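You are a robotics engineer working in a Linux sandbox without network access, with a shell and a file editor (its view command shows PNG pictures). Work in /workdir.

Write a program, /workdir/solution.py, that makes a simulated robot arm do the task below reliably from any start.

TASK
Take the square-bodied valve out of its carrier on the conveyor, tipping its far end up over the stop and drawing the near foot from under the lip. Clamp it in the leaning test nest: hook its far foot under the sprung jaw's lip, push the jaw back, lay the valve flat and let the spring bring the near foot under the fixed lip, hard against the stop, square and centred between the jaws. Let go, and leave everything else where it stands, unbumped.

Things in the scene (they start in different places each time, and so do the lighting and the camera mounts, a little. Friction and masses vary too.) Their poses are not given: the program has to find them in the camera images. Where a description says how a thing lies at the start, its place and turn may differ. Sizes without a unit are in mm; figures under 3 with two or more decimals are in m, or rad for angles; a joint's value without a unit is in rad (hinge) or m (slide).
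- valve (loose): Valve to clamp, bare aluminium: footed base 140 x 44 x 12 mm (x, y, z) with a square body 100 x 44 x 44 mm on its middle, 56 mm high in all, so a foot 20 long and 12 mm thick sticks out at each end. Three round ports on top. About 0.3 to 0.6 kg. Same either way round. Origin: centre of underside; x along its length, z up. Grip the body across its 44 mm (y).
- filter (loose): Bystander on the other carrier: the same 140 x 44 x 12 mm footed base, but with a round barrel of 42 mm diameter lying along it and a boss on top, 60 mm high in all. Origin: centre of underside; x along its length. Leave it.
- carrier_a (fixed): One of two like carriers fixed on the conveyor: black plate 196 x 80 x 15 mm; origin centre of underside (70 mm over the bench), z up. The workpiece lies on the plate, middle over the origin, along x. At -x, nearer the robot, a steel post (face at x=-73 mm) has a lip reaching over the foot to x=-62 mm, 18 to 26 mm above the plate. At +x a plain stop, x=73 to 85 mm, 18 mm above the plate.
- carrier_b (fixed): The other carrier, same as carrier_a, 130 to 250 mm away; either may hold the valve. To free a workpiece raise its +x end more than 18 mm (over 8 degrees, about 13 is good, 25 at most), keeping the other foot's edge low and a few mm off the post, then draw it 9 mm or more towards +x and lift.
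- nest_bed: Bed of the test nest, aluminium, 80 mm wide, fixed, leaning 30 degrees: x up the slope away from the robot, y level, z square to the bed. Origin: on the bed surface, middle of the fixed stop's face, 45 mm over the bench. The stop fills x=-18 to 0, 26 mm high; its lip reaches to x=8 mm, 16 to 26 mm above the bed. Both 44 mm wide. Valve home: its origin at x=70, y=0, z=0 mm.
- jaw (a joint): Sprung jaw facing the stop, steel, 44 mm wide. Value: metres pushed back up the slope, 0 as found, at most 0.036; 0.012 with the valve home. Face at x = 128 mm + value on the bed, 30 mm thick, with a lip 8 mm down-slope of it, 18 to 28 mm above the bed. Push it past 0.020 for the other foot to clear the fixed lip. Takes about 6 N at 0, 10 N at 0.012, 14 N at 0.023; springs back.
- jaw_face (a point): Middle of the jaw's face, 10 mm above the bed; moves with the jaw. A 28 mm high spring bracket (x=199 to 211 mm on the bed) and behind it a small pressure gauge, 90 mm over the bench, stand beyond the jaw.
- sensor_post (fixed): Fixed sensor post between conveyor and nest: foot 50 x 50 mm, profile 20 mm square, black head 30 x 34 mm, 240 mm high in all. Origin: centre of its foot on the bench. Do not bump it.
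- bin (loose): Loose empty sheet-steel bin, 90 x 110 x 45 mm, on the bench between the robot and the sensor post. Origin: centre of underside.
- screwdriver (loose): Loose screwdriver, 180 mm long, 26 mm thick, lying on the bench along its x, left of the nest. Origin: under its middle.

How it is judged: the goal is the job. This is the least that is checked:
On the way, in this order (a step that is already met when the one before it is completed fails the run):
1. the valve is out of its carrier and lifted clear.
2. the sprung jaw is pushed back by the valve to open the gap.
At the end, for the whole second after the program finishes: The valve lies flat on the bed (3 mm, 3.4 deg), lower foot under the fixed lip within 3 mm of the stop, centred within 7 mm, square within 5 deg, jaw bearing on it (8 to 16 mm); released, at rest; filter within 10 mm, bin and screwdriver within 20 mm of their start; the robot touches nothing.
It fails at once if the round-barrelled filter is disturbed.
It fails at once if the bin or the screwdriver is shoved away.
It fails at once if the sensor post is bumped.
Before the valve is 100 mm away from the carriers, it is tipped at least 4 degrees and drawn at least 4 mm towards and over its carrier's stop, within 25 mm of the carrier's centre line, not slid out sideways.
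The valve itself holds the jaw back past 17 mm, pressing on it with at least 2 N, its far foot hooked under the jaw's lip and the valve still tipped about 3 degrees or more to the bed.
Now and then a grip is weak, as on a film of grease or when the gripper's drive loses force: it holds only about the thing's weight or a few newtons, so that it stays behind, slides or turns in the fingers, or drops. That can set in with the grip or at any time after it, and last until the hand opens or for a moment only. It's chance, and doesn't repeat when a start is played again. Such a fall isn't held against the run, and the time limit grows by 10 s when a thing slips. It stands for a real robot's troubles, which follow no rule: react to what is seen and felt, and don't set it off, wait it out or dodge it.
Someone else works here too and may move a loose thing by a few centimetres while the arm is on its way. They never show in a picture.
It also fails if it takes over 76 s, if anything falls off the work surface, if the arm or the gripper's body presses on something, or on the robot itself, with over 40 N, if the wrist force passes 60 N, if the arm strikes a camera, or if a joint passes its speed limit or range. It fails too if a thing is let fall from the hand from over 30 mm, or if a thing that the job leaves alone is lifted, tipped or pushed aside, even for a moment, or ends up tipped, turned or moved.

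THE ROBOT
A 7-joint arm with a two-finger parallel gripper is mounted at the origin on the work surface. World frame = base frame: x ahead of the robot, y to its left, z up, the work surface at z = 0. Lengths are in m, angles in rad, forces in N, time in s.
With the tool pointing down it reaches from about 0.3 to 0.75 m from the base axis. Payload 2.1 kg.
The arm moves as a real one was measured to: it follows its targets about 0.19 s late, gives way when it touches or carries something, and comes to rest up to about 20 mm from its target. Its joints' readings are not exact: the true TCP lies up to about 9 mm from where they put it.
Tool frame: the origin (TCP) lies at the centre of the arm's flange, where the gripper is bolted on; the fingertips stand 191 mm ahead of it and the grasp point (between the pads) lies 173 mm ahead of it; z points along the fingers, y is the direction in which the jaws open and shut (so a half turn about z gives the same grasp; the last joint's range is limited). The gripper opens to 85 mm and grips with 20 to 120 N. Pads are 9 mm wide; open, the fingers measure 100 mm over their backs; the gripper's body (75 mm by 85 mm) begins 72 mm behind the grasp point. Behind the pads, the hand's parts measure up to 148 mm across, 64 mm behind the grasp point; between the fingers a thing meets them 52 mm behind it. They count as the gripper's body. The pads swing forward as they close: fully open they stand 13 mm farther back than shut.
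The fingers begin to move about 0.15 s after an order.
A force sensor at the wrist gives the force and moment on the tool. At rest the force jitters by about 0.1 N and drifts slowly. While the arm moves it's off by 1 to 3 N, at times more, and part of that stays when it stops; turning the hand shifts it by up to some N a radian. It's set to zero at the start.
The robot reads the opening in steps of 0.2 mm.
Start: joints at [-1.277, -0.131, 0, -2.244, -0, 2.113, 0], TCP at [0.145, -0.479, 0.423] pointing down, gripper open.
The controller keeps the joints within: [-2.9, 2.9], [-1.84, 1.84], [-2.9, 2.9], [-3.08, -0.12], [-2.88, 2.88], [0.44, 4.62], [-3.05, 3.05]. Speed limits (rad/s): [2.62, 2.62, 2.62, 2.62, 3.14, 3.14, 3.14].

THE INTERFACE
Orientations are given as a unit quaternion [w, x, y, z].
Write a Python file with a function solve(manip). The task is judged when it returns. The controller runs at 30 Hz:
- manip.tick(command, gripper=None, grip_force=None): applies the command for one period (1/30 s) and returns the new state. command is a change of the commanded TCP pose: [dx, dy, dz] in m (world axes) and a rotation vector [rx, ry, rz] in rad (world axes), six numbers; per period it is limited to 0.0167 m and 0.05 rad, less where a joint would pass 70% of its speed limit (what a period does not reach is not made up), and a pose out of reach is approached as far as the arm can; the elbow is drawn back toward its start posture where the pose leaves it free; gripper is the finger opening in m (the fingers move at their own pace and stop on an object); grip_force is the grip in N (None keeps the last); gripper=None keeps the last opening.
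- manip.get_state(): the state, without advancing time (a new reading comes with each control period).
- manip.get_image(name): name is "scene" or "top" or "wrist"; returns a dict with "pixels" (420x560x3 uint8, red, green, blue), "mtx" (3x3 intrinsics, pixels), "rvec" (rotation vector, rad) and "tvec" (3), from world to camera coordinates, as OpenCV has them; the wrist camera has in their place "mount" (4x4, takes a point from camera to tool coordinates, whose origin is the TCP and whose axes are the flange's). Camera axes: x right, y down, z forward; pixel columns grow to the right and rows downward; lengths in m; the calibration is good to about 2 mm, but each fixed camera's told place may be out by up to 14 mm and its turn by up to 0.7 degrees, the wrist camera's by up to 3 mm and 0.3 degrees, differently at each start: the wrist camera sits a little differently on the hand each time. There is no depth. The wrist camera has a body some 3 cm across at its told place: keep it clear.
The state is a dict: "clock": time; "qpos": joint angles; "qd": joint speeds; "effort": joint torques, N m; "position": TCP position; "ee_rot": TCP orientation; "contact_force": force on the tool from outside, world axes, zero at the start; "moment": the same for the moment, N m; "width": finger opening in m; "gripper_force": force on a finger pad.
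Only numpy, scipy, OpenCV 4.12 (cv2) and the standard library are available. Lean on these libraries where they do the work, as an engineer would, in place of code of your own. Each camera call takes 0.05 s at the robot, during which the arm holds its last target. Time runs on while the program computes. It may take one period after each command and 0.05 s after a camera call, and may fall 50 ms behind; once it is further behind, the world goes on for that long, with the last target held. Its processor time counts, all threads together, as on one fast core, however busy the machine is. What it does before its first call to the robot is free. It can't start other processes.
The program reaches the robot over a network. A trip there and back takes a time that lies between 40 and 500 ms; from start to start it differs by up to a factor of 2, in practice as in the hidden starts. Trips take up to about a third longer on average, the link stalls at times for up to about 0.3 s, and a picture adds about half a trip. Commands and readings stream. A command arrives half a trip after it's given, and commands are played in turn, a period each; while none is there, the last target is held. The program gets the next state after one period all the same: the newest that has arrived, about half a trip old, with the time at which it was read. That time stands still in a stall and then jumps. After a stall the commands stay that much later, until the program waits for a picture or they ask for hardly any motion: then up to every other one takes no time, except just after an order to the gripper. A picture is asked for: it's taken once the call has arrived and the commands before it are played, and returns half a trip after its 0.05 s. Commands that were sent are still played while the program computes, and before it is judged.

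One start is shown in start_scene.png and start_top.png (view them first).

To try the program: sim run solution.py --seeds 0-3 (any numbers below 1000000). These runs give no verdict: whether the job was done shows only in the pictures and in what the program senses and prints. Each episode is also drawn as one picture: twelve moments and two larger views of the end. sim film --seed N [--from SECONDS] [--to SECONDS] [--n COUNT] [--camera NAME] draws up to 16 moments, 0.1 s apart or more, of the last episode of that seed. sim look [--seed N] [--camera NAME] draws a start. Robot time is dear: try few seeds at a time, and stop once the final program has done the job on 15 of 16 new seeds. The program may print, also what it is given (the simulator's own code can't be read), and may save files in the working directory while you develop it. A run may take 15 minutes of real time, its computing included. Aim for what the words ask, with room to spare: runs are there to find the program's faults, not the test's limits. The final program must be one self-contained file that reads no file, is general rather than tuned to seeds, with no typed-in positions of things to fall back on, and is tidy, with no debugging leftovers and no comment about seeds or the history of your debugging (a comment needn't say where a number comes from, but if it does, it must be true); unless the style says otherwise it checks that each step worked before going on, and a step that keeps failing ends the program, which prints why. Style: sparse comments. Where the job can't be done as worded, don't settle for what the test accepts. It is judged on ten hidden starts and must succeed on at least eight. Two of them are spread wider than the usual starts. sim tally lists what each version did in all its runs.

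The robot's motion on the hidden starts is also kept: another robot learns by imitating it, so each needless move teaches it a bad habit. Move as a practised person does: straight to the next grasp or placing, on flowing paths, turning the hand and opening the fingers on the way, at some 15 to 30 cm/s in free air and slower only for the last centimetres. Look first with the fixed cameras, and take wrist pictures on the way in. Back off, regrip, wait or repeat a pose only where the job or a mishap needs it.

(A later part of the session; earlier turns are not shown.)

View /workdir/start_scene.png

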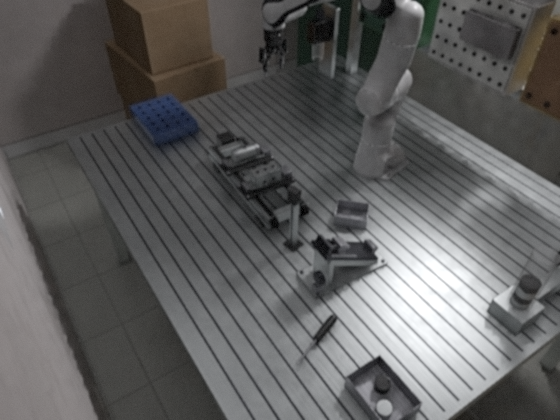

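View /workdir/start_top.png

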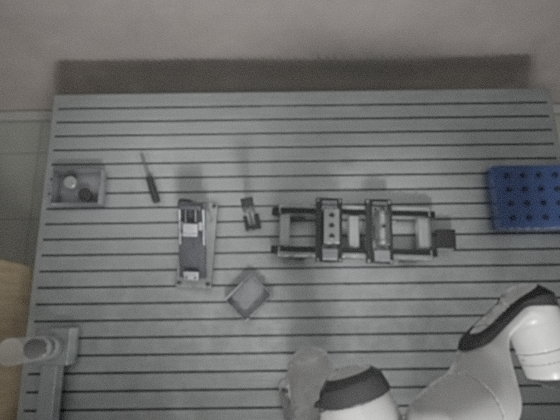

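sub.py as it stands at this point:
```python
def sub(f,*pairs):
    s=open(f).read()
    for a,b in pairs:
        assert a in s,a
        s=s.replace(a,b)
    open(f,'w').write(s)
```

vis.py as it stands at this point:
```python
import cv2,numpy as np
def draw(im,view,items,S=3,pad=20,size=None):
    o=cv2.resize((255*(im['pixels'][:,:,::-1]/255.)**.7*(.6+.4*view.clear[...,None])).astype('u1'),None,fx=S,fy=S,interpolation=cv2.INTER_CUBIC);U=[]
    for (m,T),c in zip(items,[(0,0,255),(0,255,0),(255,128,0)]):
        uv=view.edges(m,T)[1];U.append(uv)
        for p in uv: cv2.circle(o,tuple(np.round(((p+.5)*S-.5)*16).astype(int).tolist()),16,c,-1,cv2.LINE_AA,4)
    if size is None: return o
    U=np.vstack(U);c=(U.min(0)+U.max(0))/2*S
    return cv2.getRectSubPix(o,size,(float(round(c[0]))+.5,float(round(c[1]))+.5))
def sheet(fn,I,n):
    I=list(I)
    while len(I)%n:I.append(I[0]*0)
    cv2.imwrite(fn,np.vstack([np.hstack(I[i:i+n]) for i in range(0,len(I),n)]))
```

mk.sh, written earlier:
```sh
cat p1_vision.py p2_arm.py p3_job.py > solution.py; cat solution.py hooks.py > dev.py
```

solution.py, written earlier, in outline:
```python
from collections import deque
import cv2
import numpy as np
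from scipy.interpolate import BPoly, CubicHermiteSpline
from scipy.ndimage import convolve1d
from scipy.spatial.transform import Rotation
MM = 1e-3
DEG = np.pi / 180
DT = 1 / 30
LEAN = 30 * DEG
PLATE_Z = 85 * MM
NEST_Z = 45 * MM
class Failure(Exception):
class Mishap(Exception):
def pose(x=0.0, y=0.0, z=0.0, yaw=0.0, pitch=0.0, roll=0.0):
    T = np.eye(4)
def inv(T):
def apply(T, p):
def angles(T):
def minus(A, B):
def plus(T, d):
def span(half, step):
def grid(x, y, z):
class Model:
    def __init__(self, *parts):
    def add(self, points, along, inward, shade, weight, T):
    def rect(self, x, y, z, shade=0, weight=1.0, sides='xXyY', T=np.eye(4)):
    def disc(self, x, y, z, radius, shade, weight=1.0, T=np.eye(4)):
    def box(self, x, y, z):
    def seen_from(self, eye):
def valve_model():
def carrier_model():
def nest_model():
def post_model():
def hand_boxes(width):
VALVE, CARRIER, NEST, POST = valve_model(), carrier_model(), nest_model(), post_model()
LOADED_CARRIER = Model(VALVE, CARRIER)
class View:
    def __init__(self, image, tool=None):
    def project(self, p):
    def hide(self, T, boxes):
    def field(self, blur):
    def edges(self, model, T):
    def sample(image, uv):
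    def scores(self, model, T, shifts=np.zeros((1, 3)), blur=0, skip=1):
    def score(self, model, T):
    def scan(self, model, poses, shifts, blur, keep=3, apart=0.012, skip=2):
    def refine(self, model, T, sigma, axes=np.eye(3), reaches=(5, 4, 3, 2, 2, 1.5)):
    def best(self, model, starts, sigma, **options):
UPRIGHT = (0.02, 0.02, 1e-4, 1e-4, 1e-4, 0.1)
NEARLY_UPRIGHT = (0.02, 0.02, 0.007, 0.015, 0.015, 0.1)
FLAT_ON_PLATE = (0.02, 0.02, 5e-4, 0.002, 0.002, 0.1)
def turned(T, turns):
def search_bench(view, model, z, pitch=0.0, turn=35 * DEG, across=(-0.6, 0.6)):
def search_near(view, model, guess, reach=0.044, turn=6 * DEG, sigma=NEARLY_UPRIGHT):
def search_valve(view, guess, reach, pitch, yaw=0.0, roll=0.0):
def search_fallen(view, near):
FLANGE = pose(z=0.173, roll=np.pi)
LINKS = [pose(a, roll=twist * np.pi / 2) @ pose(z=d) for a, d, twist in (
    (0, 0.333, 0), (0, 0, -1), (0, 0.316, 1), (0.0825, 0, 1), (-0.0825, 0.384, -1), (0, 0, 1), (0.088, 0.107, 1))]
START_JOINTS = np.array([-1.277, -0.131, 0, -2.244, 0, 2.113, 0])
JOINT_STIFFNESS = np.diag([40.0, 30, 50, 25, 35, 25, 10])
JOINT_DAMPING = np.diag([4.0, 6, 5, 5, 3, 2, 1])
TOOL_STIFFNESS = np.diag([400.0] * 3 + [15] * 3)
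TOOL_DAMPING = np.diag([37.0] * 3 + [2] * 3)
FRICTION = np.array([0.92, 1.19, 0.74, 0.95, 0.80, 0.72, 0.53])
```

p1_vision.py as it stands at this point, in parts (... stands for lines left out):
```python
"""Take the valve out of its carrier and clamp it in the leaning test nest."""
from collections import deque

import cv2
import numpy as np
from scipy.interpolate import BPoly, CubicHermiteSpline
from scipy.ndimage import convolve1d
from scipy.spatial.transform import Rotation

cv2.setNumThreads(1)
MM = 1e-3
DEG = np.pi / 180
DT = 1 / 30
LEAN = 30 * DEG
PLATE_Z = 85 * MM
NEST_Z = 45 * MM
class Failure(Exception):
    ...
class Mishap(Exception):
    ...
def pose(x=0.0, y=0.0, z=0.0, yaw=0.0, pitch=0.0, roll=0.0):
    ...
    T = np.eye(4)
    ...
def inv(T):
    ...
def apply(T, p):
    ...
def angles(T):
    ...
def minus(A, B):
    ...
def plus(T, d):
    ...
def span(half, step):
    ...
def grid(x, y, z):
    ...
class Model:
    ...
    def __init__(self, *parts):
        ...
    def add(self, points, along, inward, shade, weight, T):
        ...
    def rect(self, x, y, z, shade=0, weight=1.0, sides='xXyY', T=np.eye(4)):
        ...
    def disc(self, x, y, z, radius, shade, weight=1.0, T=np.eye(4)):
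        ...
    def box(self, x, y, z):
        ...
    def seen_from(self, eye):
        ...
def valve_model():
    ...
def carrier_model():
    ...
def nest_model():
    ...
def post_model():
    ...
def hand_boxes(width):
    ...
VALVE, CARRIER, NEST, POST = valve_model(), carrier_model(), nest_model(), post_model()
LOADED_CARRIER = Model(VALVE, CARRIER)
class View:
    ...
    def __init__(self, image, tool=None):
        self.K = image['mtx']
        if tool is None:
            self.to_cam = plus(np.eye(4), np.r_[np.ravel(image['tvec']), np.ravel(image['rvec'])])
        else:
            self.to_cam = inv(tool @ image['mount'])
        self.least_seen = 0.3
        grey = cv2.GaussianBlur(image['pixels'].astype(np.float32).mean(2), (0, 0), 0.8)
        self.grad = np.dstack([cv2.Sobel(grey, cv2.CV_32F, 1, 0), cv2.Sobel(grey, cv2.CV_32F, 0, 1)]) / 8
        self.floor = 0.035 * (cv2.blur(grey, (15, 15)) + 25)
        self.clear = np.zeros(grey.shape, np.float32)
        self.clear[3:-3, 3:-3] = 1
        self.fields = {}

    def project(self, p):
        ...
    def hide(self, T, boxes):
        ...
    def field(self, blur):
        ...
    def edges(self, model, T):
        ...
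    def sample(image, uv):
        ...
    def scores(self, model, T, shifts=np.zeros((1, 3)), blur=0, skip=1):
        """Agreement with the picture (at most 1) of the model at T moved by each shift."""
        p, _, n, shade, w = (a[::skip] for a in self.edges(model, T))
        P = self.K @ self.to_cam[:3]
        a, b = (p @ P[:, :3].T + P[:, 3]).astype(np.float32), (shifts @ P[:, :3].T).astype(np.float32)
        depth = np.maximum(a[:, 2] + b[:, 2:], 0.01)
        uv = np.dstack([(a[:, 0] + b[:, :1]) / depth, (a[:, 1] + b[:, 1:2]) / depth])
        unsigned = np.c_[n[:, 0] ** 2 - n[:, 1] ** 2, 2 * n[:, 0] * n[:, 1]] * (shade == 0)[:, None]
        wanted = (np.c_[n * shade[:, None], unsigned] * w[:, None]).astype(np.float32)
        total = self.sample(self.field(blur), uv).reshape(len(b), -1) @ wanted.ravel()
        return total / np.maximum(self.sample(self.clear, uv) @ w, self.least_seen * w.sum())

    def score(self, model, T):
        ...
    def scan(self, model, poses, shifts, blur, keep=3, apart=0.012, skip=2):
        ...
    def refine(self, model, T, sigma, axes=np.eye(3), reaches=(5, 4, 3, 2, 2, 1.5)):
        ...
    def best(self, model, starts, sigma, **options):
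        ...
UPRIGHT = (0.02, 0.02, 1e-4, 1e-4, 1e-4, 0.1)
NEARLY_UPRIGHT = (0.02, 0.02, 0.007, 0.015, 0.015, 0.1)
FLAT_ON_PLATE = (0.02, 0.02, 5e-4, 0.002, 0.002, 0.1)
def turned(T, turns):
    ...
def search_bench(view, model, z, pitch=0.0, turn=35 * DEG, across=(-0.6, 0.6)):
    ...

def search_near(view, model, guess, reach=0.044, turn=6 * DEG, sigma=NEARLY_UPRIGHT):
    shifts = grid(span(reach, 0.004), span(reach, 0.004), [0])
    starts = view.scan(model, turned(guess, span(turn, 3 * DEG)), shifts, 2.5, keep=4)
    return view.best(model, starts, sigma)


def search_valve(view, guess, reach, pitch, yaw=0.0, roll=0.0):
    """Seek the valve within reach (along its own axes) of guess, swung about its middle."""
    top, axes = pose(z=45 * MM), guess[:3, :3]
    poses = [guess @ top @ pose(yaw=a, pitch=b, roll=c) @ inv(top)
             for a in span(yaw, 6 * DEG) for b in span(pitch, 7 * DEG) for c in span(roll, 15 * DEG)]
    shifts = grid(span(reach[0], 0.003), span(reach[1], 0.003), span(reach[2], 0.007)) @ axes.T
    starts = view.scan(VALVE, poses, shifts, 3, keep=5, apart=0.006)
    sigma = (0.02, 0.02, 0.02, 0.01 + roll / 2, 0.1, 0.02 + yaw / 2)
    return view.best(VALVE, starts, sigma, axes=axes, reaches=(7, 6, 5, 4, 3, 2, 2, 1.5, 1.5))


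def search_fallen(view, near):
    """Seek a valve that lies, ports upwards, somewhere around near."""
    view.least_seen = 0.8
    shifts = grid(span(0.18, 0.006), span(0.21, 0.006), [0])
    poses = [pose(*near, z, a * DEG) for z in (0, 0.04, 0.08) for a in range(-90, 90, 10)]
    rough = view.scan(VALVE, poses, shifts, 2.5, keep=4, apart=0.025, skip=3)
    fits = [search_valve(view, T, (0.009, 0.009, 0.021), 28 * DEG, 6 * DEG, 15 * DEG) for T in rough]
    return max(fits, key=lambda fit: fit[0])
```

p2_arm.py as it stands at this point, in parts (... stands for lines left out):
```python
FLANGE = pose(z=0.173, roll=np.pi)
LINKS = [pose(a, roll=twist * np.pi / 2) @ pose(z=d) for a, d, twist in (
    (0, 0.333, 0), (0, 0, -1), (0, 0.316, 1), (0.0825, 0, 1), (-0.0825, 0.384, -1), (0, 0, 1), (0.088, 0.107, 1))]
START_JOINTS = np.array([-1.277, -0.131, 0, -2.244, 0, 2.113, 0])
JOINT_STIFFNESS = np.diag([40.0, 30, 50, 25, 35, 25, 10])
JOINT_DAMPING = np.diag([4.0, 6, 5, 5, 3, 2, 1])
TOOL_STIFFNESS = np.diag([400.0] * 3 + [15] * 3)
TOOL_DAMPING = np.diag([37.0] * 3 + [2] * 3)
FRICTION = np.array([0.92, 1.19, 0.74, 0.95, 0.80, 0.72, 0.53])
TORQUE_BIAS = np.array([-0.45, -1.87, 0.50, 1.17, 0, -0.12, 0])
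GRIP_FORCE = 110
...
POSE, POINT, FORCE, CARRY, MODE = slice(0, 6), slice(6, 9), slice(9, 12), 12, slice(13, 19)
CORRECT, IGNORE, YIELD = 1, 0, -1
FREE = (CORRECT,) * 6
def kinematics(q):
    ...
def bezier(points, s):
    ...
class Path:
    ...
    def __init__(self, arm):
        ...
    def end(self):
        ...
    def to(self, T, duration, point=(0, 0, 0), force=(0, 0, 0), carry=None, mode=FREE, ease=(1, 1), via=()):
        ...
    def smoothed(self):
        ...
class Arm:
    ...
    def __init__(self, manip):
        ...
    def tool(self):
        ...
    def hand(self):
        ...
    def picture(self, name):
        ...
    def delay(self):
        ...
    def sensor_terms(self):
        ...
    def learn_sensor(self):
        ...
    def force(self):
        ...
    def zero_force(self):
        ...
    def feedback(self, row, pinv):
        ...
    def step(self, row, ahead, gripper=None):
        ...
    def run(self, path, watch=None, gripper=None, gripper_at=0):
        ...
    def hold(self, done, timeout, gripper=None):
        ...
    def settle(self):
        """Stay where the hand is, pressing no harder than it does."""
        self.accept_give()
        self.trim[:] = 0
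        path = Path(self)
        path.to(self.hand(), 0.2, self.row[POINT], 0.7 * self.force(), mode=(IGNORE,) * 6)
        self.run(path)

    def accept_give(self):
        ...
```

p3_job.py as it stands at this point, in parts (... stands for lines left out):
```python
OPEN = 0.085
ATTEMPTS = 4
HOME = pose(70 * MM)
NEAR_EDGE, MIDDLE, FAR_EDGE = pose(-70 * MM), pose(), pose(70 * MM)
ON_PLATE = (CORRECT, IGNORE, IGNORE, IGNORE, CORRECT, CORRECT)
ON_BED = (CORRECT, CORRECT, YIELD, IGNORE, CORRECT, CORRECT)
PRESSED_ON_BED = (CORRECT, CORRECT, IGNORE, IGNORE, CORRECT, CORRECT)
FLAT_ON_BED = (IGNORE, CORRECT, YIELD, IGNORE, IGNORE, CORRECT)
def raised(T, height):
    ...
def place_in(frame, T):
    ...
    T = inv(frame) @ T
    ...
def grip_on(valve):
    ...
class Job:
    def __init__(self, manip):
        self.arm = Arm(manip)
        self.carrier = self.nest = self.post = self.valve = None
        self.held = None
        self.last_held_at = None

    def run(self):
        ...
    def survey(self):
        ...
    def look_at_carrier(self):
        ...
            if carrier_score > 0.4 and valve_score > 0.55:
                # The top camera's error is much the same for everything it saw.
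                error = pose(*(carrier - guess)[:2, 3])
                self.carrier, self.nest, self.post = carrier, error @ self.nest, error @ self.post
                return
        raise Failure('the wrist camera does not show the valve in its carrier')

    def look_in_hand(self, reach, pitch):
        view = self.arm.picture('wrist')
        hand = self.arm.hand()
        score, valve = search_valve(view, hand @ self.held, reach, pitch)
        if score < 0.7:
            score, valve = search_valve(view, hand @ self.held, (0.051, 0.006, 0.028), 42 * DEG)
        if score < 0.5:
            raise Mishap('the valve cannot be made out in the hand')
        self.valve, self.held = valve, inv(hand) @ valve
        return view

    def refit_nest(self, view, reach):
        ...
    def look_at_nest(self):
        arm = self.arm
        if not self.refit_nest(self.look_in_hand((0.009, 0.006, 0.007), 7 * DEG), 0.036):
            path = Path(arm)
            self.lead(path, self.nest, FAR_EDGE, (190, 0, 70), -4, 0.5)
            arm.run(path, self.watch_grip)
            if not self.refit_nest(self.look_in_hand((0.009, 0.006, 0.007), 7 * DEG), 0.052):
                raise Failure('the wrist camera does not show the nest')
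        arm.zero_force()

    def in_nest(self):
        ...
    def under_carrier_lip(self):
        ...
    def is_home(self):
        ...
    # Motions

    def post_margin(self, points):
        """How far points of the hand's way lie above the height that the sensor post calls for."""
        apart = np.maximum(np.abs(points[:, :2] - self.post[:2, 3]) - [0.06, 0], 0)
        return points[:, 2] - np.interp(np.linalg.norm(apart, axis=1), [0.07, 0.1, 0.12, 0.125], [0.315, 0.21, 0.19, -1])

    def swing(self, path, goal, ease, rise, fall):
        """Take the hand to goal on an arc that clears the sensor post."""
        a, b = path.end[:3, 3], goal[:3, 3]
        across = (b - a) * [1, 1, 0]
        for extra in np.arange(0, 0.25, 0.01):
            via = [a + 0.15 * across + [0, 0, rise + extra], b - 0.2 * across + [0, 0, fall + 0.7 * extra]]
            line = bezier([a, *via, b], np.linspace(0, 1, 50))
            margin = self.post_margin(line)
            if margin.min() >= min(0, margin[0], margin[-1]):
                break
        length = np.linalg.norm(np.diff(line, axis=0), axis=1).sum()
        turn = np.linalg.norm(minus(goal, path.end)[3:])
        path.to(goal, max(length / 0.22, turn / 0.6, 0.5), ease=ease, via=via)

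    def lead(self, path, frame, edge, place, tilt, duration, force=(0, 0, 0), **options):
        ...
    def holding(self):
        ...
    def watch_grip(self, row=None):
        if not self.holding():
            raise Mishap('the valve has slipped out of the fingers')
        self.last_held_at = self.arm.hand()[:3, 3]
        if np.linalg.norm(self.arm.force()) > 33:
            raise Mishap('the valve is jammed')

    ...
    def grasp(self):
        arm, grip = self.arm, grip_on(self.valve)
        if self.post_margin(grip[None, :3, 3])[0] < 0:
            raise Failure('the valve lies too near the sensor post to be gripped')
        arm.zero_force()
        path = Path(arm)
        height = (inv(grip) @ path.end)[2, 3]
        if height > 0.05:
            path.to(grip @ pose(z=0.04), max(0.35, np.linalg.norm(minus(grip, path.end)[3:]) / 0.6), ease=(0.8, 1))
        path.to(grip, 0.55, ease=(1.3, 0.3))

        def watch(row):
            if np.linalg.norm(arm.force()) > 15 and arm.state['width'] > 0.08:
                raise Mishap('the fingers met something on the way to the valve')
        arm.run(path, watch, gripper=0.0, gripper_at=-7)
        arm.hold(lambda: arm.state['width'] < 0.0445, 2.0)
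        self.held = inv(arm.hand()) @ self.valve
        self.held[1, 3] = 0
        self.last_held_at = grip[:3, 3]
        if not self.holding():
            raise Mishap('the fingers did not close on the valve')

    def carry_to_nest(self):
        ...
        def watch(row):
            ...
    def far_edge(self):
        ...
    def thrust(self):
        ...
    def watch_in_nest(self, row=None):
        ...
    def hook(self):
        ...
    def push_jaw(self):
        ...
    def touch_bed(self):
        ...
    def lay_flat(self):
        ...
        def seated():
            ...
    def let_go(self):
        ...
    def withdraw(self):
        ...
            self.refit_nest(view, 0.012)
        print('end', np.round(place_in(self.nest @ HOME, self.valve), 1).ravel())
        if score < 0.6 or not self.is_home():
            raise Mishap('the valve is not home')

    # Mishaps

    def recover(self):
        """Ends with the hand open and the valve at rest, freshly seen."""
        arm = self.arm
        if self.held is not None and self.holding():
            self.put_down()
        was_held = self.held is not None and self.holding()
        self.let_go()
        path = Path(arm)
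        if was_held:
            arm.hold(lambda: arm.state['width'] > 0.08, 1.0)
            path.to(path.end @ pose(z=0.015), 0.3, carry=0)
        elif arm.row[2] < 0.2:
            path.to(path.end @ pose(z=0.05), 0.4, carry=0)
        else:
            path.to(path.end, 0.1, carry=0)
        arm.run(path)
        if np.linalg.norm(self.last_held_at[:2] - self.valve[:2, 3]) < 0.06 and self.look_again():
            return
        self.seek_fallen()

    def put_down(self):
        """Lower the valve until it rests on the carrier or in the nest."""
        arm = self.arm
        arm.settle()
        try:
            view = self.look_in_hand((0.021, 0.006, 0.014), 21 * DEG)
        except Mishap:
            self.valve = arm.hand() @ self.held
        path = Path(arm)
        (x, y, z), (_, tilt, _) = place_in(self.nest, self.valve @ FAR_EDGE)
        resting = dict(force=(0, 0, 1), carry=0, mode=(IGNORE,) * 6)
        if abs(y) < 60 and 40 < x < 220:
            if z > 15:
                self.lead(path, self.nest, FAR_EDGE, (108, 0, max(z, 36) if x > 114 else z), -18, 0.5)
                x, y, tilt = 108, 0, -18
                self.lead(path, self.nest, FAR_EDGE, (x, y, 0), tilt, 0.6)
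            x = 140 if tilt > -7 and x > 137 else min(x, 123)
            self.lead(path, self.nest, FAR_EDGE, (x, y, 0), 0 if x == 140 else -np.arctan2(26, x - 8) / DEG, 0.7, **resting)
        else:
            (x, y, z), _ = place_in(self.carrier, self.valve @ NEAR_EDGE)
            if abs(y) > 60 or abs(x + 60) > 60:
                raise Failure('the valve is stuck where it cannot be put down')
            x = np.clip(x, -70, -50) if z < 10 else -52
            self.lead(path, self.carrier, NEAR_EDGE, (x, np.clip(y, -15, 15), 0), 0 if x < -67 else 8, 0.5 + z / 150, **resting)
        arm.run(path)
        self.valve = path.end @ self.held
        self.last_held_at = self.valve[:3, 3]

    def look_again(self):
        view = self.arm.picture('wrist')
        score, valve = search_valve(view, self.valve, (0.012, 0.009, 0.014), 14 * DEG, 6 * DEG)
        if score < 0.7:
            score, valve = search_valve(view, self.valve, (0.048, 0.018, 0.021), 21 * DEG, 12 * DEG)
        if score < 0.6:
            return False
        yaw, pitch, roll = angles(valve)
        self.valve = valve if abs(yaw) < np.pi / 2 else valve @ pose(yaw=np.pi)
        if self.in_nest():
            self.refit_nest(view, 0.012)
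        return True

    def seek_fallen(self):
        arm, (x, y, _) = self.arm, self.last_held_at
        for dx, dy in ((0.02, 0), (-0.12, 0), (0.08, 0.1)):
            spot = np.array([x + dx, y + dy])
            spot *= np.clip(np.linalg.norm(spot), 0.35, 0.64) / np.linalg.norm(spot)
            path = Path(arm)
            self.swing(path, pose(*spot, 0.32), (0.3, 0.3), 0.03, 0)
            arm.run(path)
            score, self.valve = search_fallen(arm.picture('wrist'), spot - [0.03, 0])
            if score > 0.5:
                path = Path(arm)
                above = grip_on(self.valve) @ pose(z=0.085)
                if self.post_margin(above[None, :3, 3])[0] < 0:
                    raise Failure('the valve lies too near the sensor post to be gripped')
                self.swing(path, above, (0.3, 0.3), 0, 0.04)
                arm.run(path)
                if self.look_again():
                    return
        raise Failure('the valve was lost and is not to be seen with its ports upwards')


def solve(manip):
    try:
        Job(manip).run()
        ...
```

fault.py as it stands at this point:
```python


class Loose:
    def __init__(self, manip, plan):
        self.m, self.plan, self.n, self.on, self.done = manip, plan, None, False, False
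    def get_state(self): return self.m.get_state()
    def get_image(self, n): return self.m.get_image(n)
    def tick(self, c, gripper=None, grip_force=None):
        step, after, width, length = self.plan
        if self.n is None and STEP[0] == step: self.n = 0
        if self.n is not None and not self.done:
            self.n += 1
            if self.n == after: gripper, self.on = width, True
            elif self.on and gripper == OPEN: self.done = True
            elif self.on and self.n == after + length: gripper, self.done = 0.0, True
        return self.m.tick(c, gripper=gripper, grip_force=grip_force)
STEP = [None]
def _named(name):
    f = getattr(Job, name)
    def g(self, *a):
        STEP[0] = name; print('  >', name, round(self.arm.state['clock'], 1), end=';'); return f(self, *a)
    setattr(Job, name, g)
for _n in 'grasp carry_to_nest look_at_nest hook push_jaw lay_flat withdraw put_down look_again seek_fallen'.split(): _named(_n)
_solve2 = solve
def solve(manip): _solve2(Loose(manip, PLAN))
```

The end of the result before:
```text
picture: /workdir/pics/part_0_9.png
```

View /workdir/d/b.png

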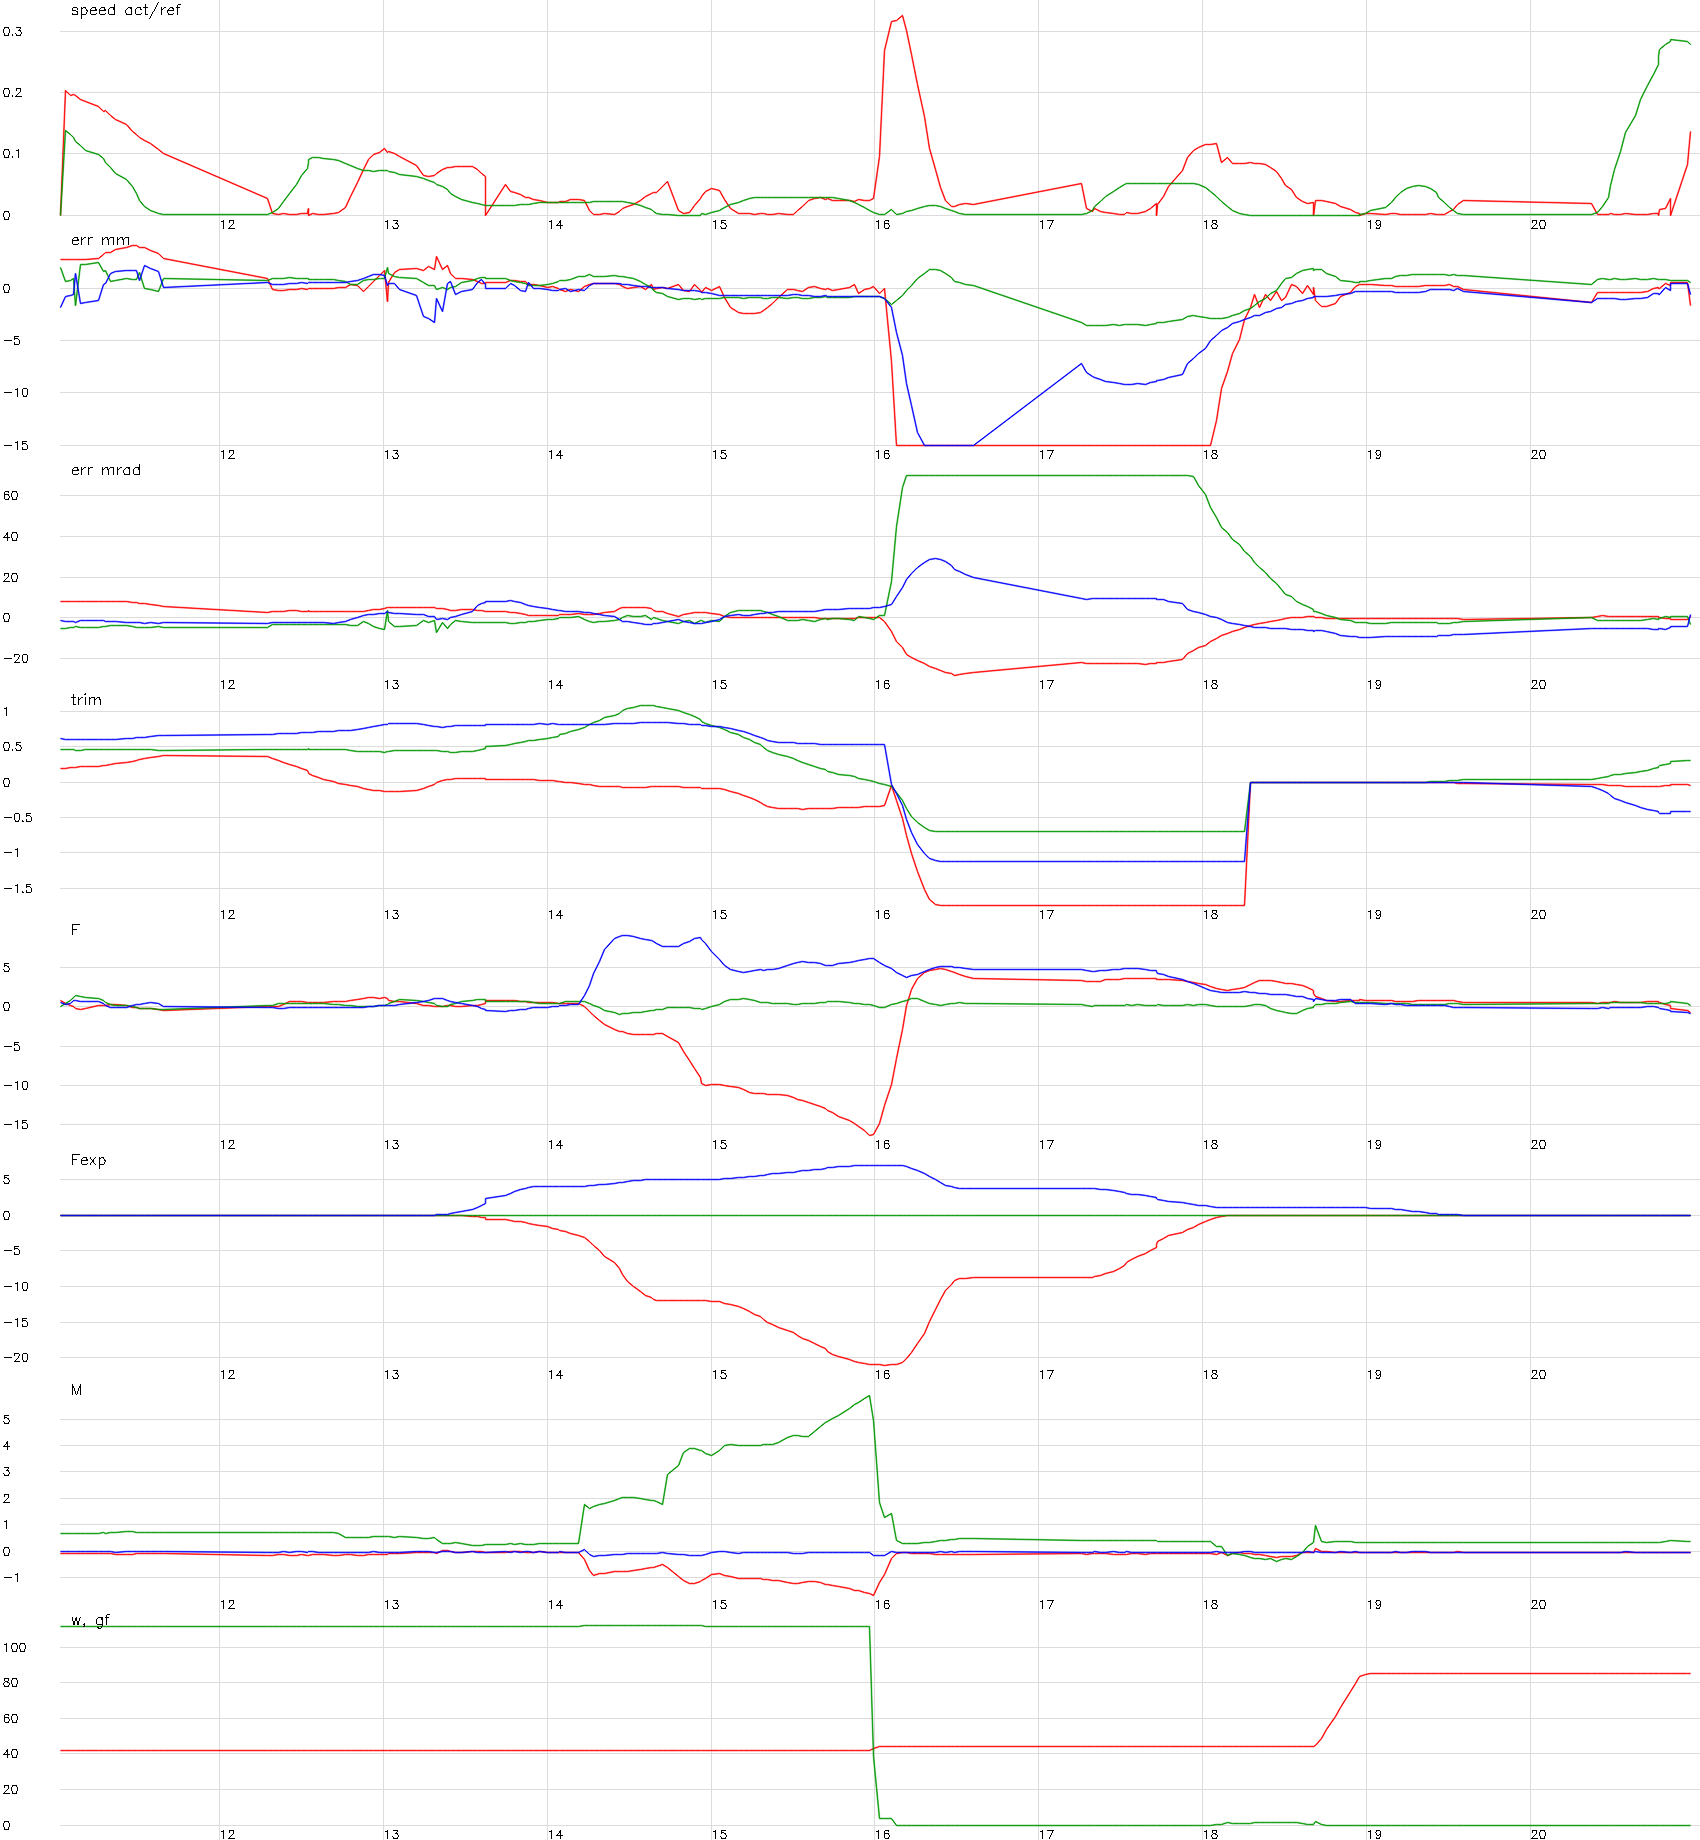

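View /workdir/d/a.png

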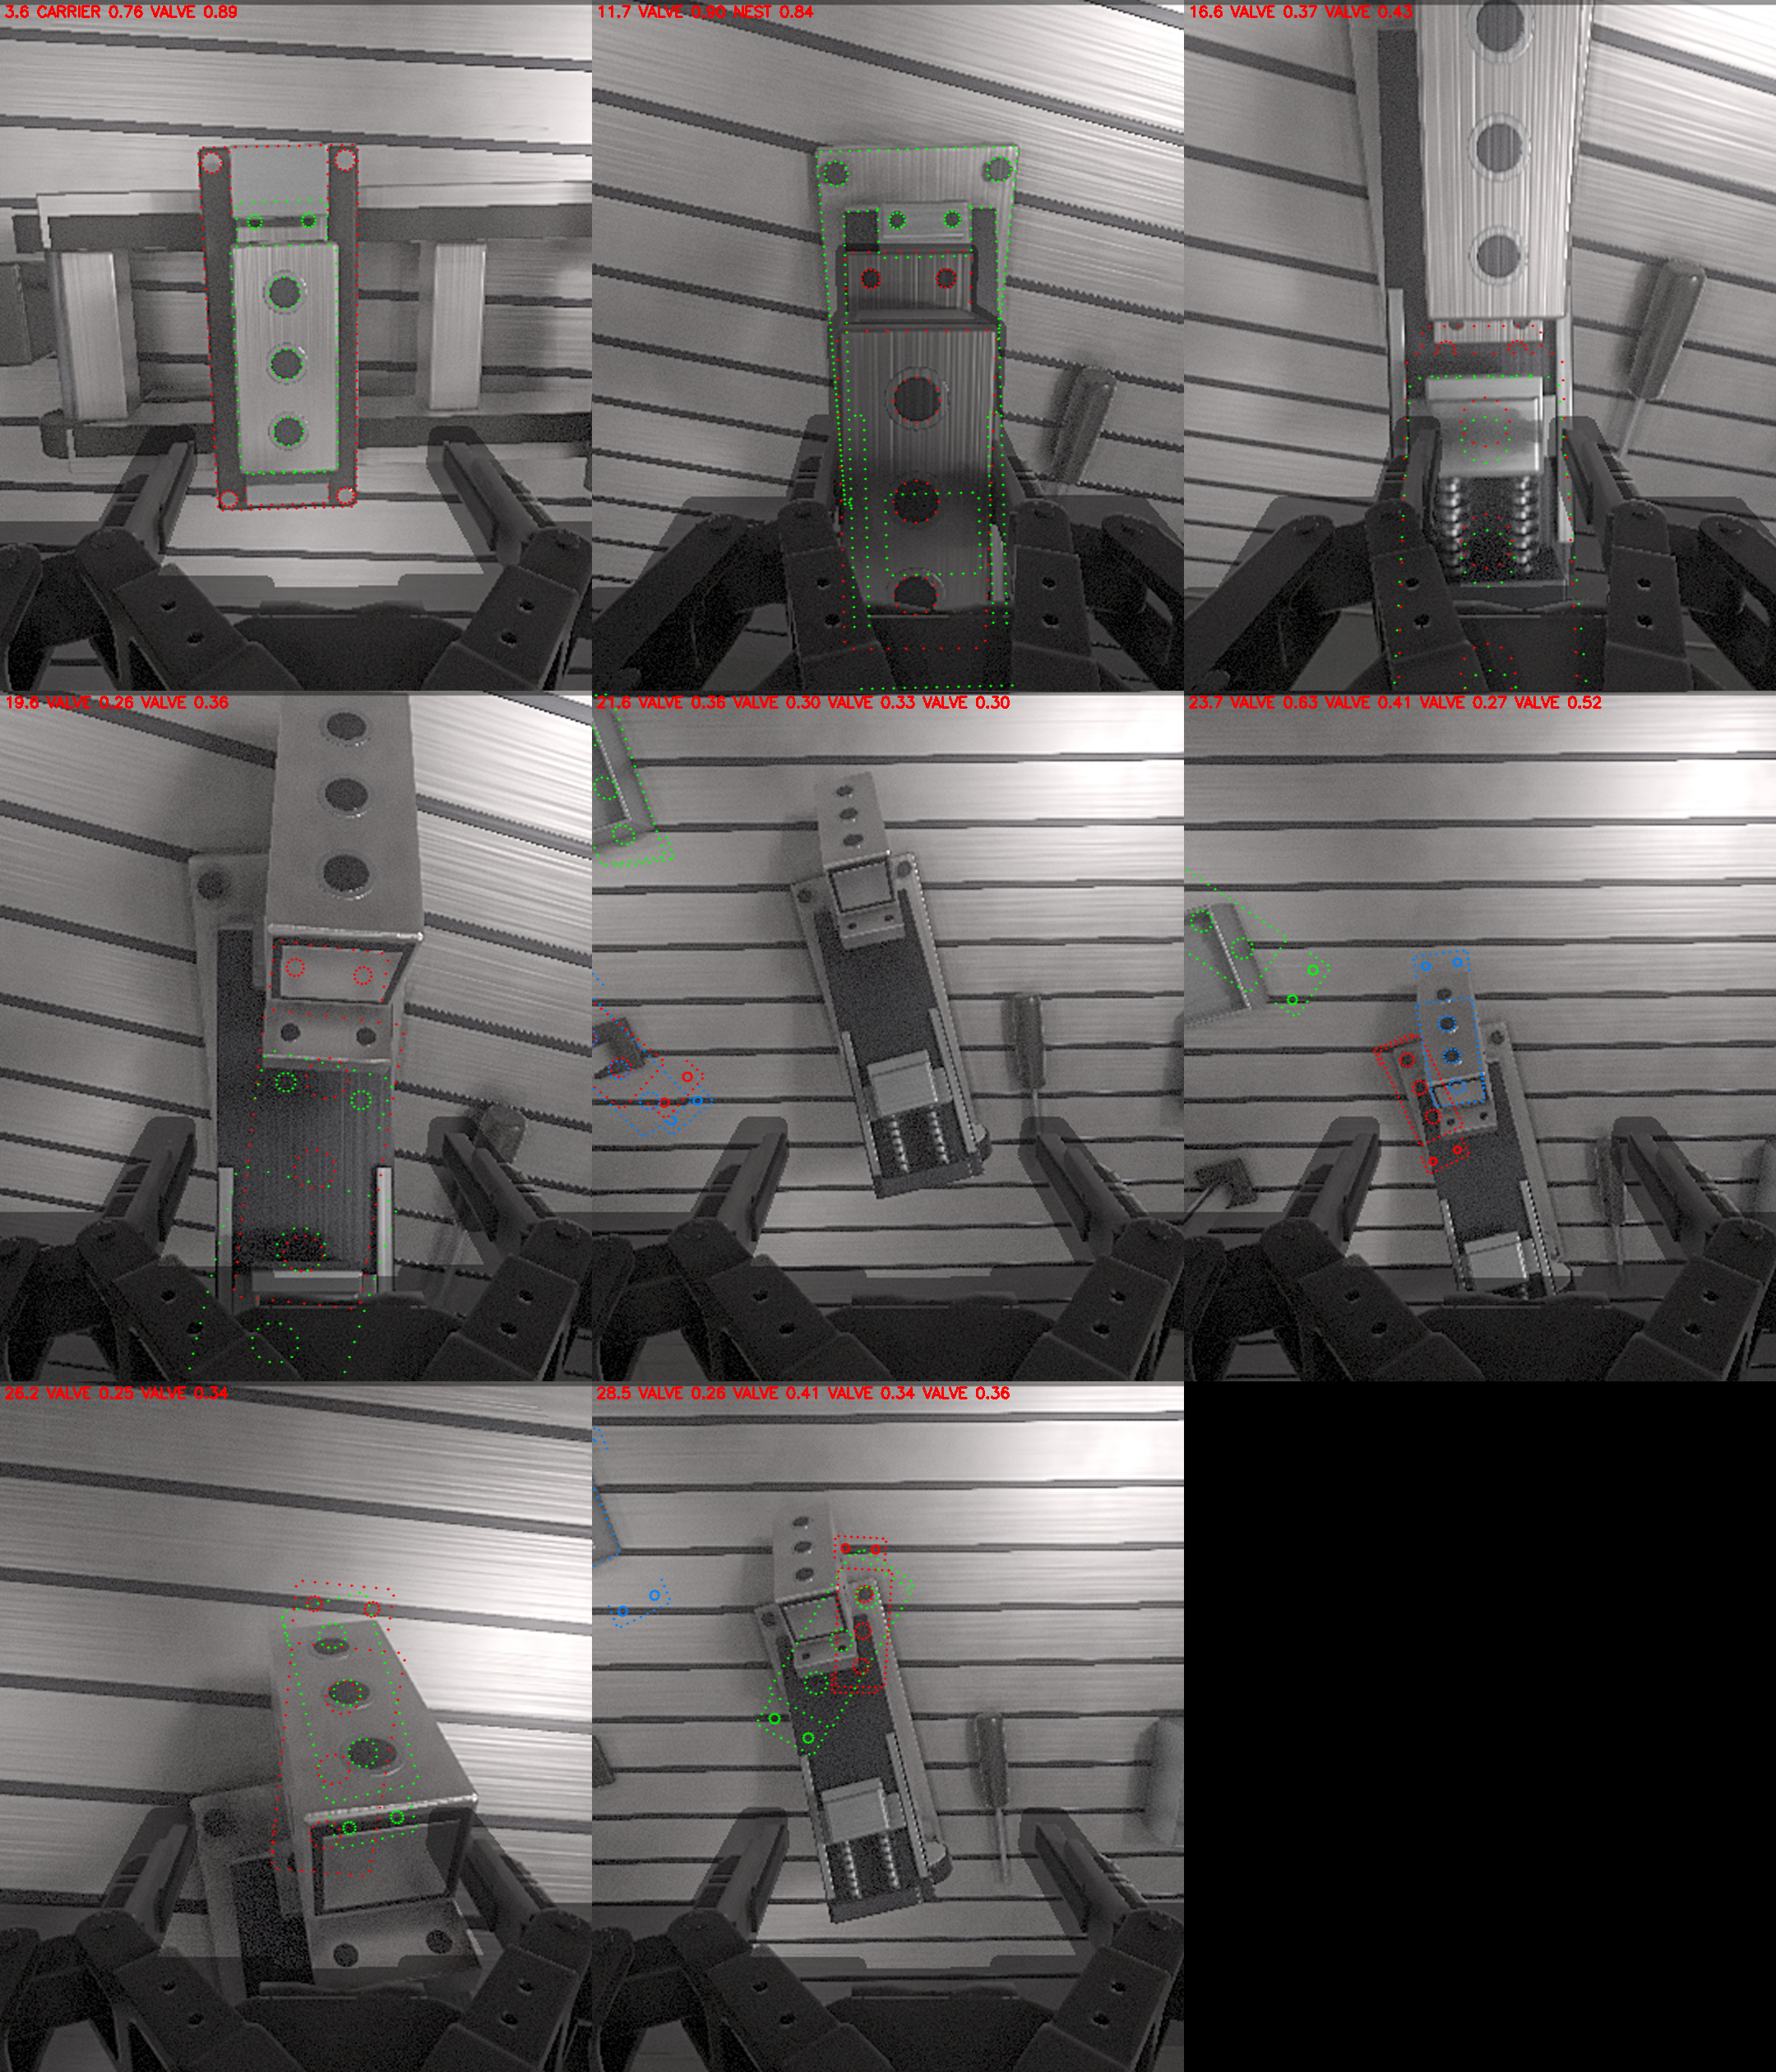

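```bash
cd /workdir; python3 - <<'E'
from sub import sub
s=open('p1_vision.py').read()
a=s.index("def search_fallen")
s=s[:a]+'''def port_rows(view):
    """Pixels of the outer two of every three like dark spots that stand evenly in a row."""
    options = cv2.SimpleBlobDetector_Params()
    options.minThreshold, options.maxThreshold, options.thresholdStep = 10, 240, 5
    options.minArea, options.maxArea, options.minDistBetweenBlobs = 25, 2500, 4
    options.minConvexity, options.minInertiaRatio = 0.85, 0.12
    spots = cv2.SimpleBlobDetector_create(options).detect(view.grey.astype(np.uint8))
    centres, sizes = np.array([s.pt for s in spots]), np.array([s.size for s in spots])
    for i, j in combinations(range(len(spots)), 2):
        length = np.linalg.norm(centres[i] - centres[j])
        off = np.linalg.norm(centres - (centres[i] + centres[j]) / 2, axis=1)
        three = sizes[[i, j, off.argmin()]]
        if off.min() < 0.12 * length and three.max() < 1.7 * three.min() and 2.5 < length / three.mean() < 7:
            yield centres[i], centres[j]


def search_anywhere(view):
    """Seek the valve by its ports, wherever it is and however it leans."""
    camera, starts = inv(view.to_cam), []
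    for ends in port_rows(view):
        rays = np.c_[ends, [1, 1]] @ np.linalg.inv(view.K).T @ camera[:3, :3].T
        a, b = rays / np.linalg.norm(rays, axis=1, keepdims=True)
        for slant in span(60 * DEG, 6 * DEG):
            far = b * np.exp(np.linalg.norm(a - b) * np.tan(slant))
            axis = (far - a) * np.sign((far - a)[0])
            middle = camera[:3, 3] + (a + far) / 2 * 60 * MM / np.linalg.norm(axis)
            yaw, pitch = np.arctan2(axis[1], axis[0]), np.arctan2(axis[2], np.hypot(*axis[:2]))
            starts += [pose(*middle, yaw, pitch, roll) @ pose(z=-57 * MM) for roll in span(24 * DEG, 12 * DEG)]
    if not starts:
        return 0.0, None
    starts.sort(key=lambda T: -view.scores(VALVE, T, blur=1.5)[0])
    return view.best(VALVE, starts[:5], (0.03, 0.03, 0.03, 0.2, 0.2, 0.2), reaches=(5, 4, 3, 3, 2, 2, 1.5, 1.5))
'''
open('p1_vision.py','w').write(s)
sub('p1_vision.py',("        self.least_seen = 0.3\n",""),("self.least_seen * w.sum())","0.3 * w.sum())"),("        grey = cv2.Gauss","        self.grey = grey = cv2.Gauss"),("from collections import deque\n","from collections import deque\nfrom itertools import combinations\n"),
("def search_valve(view, guess, reach, pitch, yaw=0.0, roll=0.0):","def search_valve(view, guess, reach, pitch, yaw=0.0):"),
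("""    \"\"\"Seek the valve within reach (along its own axes) of guess, swung about its middle.\"\"\"
""","""    \"\"\"Seek the valve within reach (along its own axes) and the given angles of guess, then anywhere.\"\"\"
"""),
("""pose(yaw=a, pitch=b, roll=c) @ inv(top)
             for a in span(yaw, 6 * DEG) for b in span(pitch, 7 * DEG) for c in span(roll, 15 * DEG)]""","""pose(yaw=a, pitch=b) @ inv(top) for a in span(yaw, 6 * DEG) for b in span(pitch, 7 * DEG)]"""),
("0.01 + roll / 2, 0.1,","0.01, 0.1,"),
("    return view.best(VALVE, starts, sigma, axes=axes, reaches=(7, 6, 5, 4, 3, 2, 2, 1.5, 1.5))","""    fit = view.best(VALVE, starts, sigma, axes=axes, reaches=(7, 6, 5, 4, 3, 2, 2, 1.5, 1.5))
    return fit if fit[0] > 0.75 else max(fit, search_anywhere(view), key=lambda f: f[0])"""))
sub('p2_arm.py',("""        self.accept_give()
        self.trim[:] = 0
        path = Path(self)
        path.to(self.hand(), 0.2, self.row[POINT], 0.7 * self.force(), mode=(IGNORE,) * 6)
""","""        self.accept_give()
        self.row[MODE] = IGNORE
        self.hold(lambda: False, (self.delay() + 5) * DT)
        self.trim[:] = 0
        path = Path(self)
        path.to(self.hand(), 0.1, self.row[POINT], 0.8 * self.force(), mode=(IGNORE,) * 6)
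"""))
s=open('p3_job.py').read()
a=s.index("    # Mishaps"); b=s.index("def solve")
s=s[:a]+'''    # Mishaps

    def recover(self):
        """Ends with the open hand over the valve, which is at rest and freshly seen."""
        arm = self.arm
        if self.held is not None:
            arm.settle()
        laid = self.held is not None and self.holding() and self.put_down()
        self.let_go()
        arm.hold(lambda: arm.state['width'] > 0.075, 1.0)
        low = arm.row[2] < 0.2 and (inv(grip_on(self.valve)) @ arm.hand())[2, 3] < 0.05
        path = Path(arm)
        path.to(path.end @ pose(z=0.015 if laid else 0.06 * low), 0.35, carry=0)
        arm.run(path)
        if not self.look_again():
            self.look_around()
        (x, y, z), turn = place_in(grip_on(self.valve), arm.hand())
        if abs(x) > 45 or abs(y) > 12 or z > 110 or max(abs(turn[[0, 2]])) > 10:
            above = grip_on(self.valve) @ pose(z=0.085)
            self.check_room(above)
            path = Path(arm)
            self.swing(path, above, (0.3, 0.3), 0.02, 0.03)
            arm.run(path)
            if not self.look_again():
                raise Mishap('the valve is not where it seemed to be')

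    def put_down(self):
        """If the valve is still between the fingers, lower it until it rests on the carrier or in the nest."""
        arm = self.arm
        seen = self.look_in_hand((0.045, 0.006, 0.021), 28 * DEG)
        if not seen or abs(inv(self.held)[0, 3]) > 0.05 or inv(self.held)[2, 3] > 0.075:
            return False
        path = Path(arm)
        resting = dict(force=(0, 0, 1), carry=0, mode=(IGNORE,) * 6)
        (x, y, z), (_, tilt, _) = place_in(self.nest, self.valve @ FAR_EDGE)
        if abs(y) < 60 and 40 < x < 220:
            if z > 15:
                self.lead(path, self.nest, FAR_EDGE, (108, 0, max(z, 36) if x > 114 else z), -18, 0.5)
                self.lead(path, self.nest, FAR_EDGE, (108, 0, 2), -18, 0.6)
                x, y, tilt = 108, 0, -18
            if tilt > -7 and x > 136:
                self.lead(path, self.nest, FAR_EDGE, (140, y, 0), 0, 0.7, **resting)
            else:
                x = min(x, 123)
                self.lead(path, self.nest, FAR_EDGE, (x, y, 0), -np.arctan2(26, x - 8) / DEG, 0.7, **resting)
        else:
            (x, y, z), _ = place_in(self.carrier, self.valve @ NEAR_EDGE)
            if abs(y) > 60 or abs(x + 60) > 60:
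                raise Failure('the valve is stuck where it cannot be put down')
            x = np.clip(x, -70, -50) if z < 10 else -52
            self.lead(path, self.carrier, NEAR_EDGE, (x, np.clip(y, -15, 15), 0), 0 if x < -67 else 8,
                      0.5 + z / 150, **resting)
        arm.run(path)
        self.valve = path.end @ self.held
        return True

    def look_again(self):
        view = self.arm.picture('wrist')
        score, valve = search_valve(view, self.valve, (0.018, 0.009, 0.014), 14 * DEG, 6 * DEG)
        if score < 0.6:
            return False
        self.valve = valve
        if self.in_nest():
            self.refit_nest(view, 0.012)
        return True

    def look_around(self):
        lost_at = self.valve[:2, 3]
        for offset in ((0, 0.02), (-0.13, 0), (0.1, 0.08), (0, -0.12)):
            spot = lost_at + offset
            spot *= np.clip(np.linalg.norm(spot), 0.35, 0.64) / np.linalg.norm(spot)
            path = Path(self.arm)
            self.swing(path, pose(*spot, 0.32), (0.3, 0.3), 0.03, 0)
            self.arm.run(path)
            if self.look_again():
                return
        raise Failure('the valve was lost and is not to be seen with its ports upwards')


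'''+s[b:]
open('p3_job.py','w').write(s)
sub('p3_job.py',("        self.last_held_at = None\n",""),("        self.last_held_at = self.arm.hand()[:3, 3]\n","        self.valve = self.arm.hand() @ self.held\n"),("        self.last_held_at = grip[:3, 3]\n",""),
("""        if self.post_margin(grip[None, :3, 3])[0] < 0:
            raise Failure('the valve lies too near the sensor post to be gripped')
""","        self.check_room(grip)\n"),
("    def swing(","""    def check_room(self, hand):
        if self.post_margin(hand[None, :3, 3])[0] < 0:
            raise Failure('the valve lies too near the sensor post to be gripped')

    def swing("""),
("""    def look_in_hand(self, reach, pitch):
""","""    def look_in_hand(self, reach=(0.012, 0.006, 0.007), pitch=7 * DEG):
        \"\"\"Returns the picture if it shows the valve.\"\"\"
"""),
("""        if score < 0.7:
            score, valve = search_valve(view, hand @ self.held, (0.051, 0.006, 0.028), 42 * DEG)
        if score < 0.5:
            raise Mishap('the valve cannot be made out in the hand')
""","""        if score < 0.7:
            score, valve = search_valve(view, hand @ self.held, (0.048, 0.006, 0.028), 42 * DEG)
        if score < 0.6:
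            return None
"""),
("self.look_in_hand((0.045, 0.006, 0.021), 28 * DEG)","self.look_in_hand()"),
("    def look_in_hand(self, reach=(0.012, 0.006, 0.007), pitch=7 * DEG):","    def look_in_hand(self):"),("self.held, reach, pitch)","self.held, (0.012, 0.006, 0.007), 7 * DEG)"),
("""        if not self.refit_nest(self.look_in_hand((0.009, 0.006, 0.007), 7 * DEG), 0.036):
            path = Path(arm)
            self.lead(path, self.nest, FAR_EDGE, (190, 0, 70), -4, 0.5)
            arm.run(path, self.watch_grip)
            if not self.refit_nest(self.look_in_hand((0.009, 0.006, 0.007), 7 * DEG), 0.052):
                raise Failure('the wrist camera does not show the nest')
        arm.zero_force()
""","""        for place, reach in ((None, 0.04), ((190, 0, 70), 0.052), ((190, 40, 70), 0.052)):
            if place:
                path = Path(arm)
                self.lead(path, self.nest, FAR_EDGE, place, -4, 0.5)
                arm.run(path, self.watch_grip)
            view = self.look_in_hand()
            self.watch_grip()
            if view and self.refit_nest(view, reach):
                arm.zero_force()
                return
        raise Failure('the wrist camera does not show the held valve and the nest')
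"""))
sub('fault.py',("seek_fallen","look_around"),
("            elif self.on and gripper == OPEN","            elif self.on and self.n > after + 15 and gripper is None and self.m.get_state()['gripper_force'] == 0: gripper, self.done = 0.0, True\n            elif self.on and gripper == OPEN"))
E
sh mk.sh; cat > t3.py <<'E'
import pickle,glob,time
from solution import *
from vis import *
np.set_printoptions(precision=0,suppress=True,linewidth=200)
I=[]
for f in sorted(glob.glob('runs/*'))[14:]:
    o=pickle.load(open(f,'rb'))
    for i,(im,T,c) in enumerate(o['ims'][1:]):
        v=View(im,T);w=[l['width'] for l in o['log'] if l['clock']<=c][-1];v.hide(T,hand_boxes(w));t=time.process_time();s,X=search_anywhere(v)
        print(f[5:8],i,'%.2f'%s,None if X is None else np.r_[X[:3,3]*1e3,np.degrees(angles(X))],'%.2fs'%(time.process_time()-t))
E
python3 t3.py
```

```text
014 0 0.91 [ 561. -199.   87.   -4.    1.   -1.] 0.13s
014 1 0.90 [519. 237. 152.   5.  21.  -1.] 0.12s
014 2 0.89 [533. 255.  83.   6.  31.  -0.] 0.12s
015 0 0.87 [524. -57.  88.  -3.   1.  -1.] 0.08s
015 1 0.44 [390. 429. -26. -38.  -8.  23.] 0.14s
015 2 0.42 [575. 291.  -3. -25. -79. -23.] 0.07s
015 3 0.38 [ 665.  168. -114.  -41.   30.    4.] 0.07s
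015 4 0.43 [341. 410.  15. -85. -19. -27.] 0.07s
015 5 0.49 [501. 528. 112.  39.   4.  17.] 0.08s
015 6 0.35 [415. 415.  65.  87.  -8. -24.] 0.07s
015 7 0.71 [364. 514.  89.   1. -67.   0.] 0.07s
016 0 0.87 [524. -56.  88.  -3.   0.  -1.] 0.10s
016 1 0.79 [525. -53.  90.  -3.   1.  -0.] 0.17s
016 2 0.84 [528. -53.  88.  -3.   2.  -0.] 0.10s
016 3 0.94 [427. 358. 148.  -7.  20.  -0.] 0.17s
016 4 0.88 [445. 375.  85.  -6.  30.   0.] 0.08s
017 0 0.88 [ 564. -126.   88.    5.    0.   -1.] 0.08s
017 1 0.92 [501. 294. 150.  -9.  20.   0.] 0.17s
017 2 0.92 [487. 314.  86.  -9.  17.   2.] 0.16s
017 3 0.91 [485. 314.  85.  -8.  17.   1.] 0.12s
017 4 0.90 [515. 305.  85.  -7.  31.   0.] 0.10s
018 0 0.89 [ 560. -343.   90.    5.   -0.   -1.] 0.07s
018 1 0.52 [ 731.  525. -110.   45.   10.  -11.] 0.09s
018 2 0.54 [ 884.  506. -152.   44.  -70.    5.] 0.09s
018 3 0.89 [442. 335.  60.  12.  51.   0.] 0.09s
018 4 0.86 [445. 330.  56.  12.  51.   0.] 0.07s
018 5 0.86 [447. 334.  60.  11.  52.   1.] 0.09s
018 6 0.86 [444. 337.  59.  11.  51.   1.] 0.07s
018 7 0.85 [446. 331.  56.  11.  51.   1.] 0.07s
```

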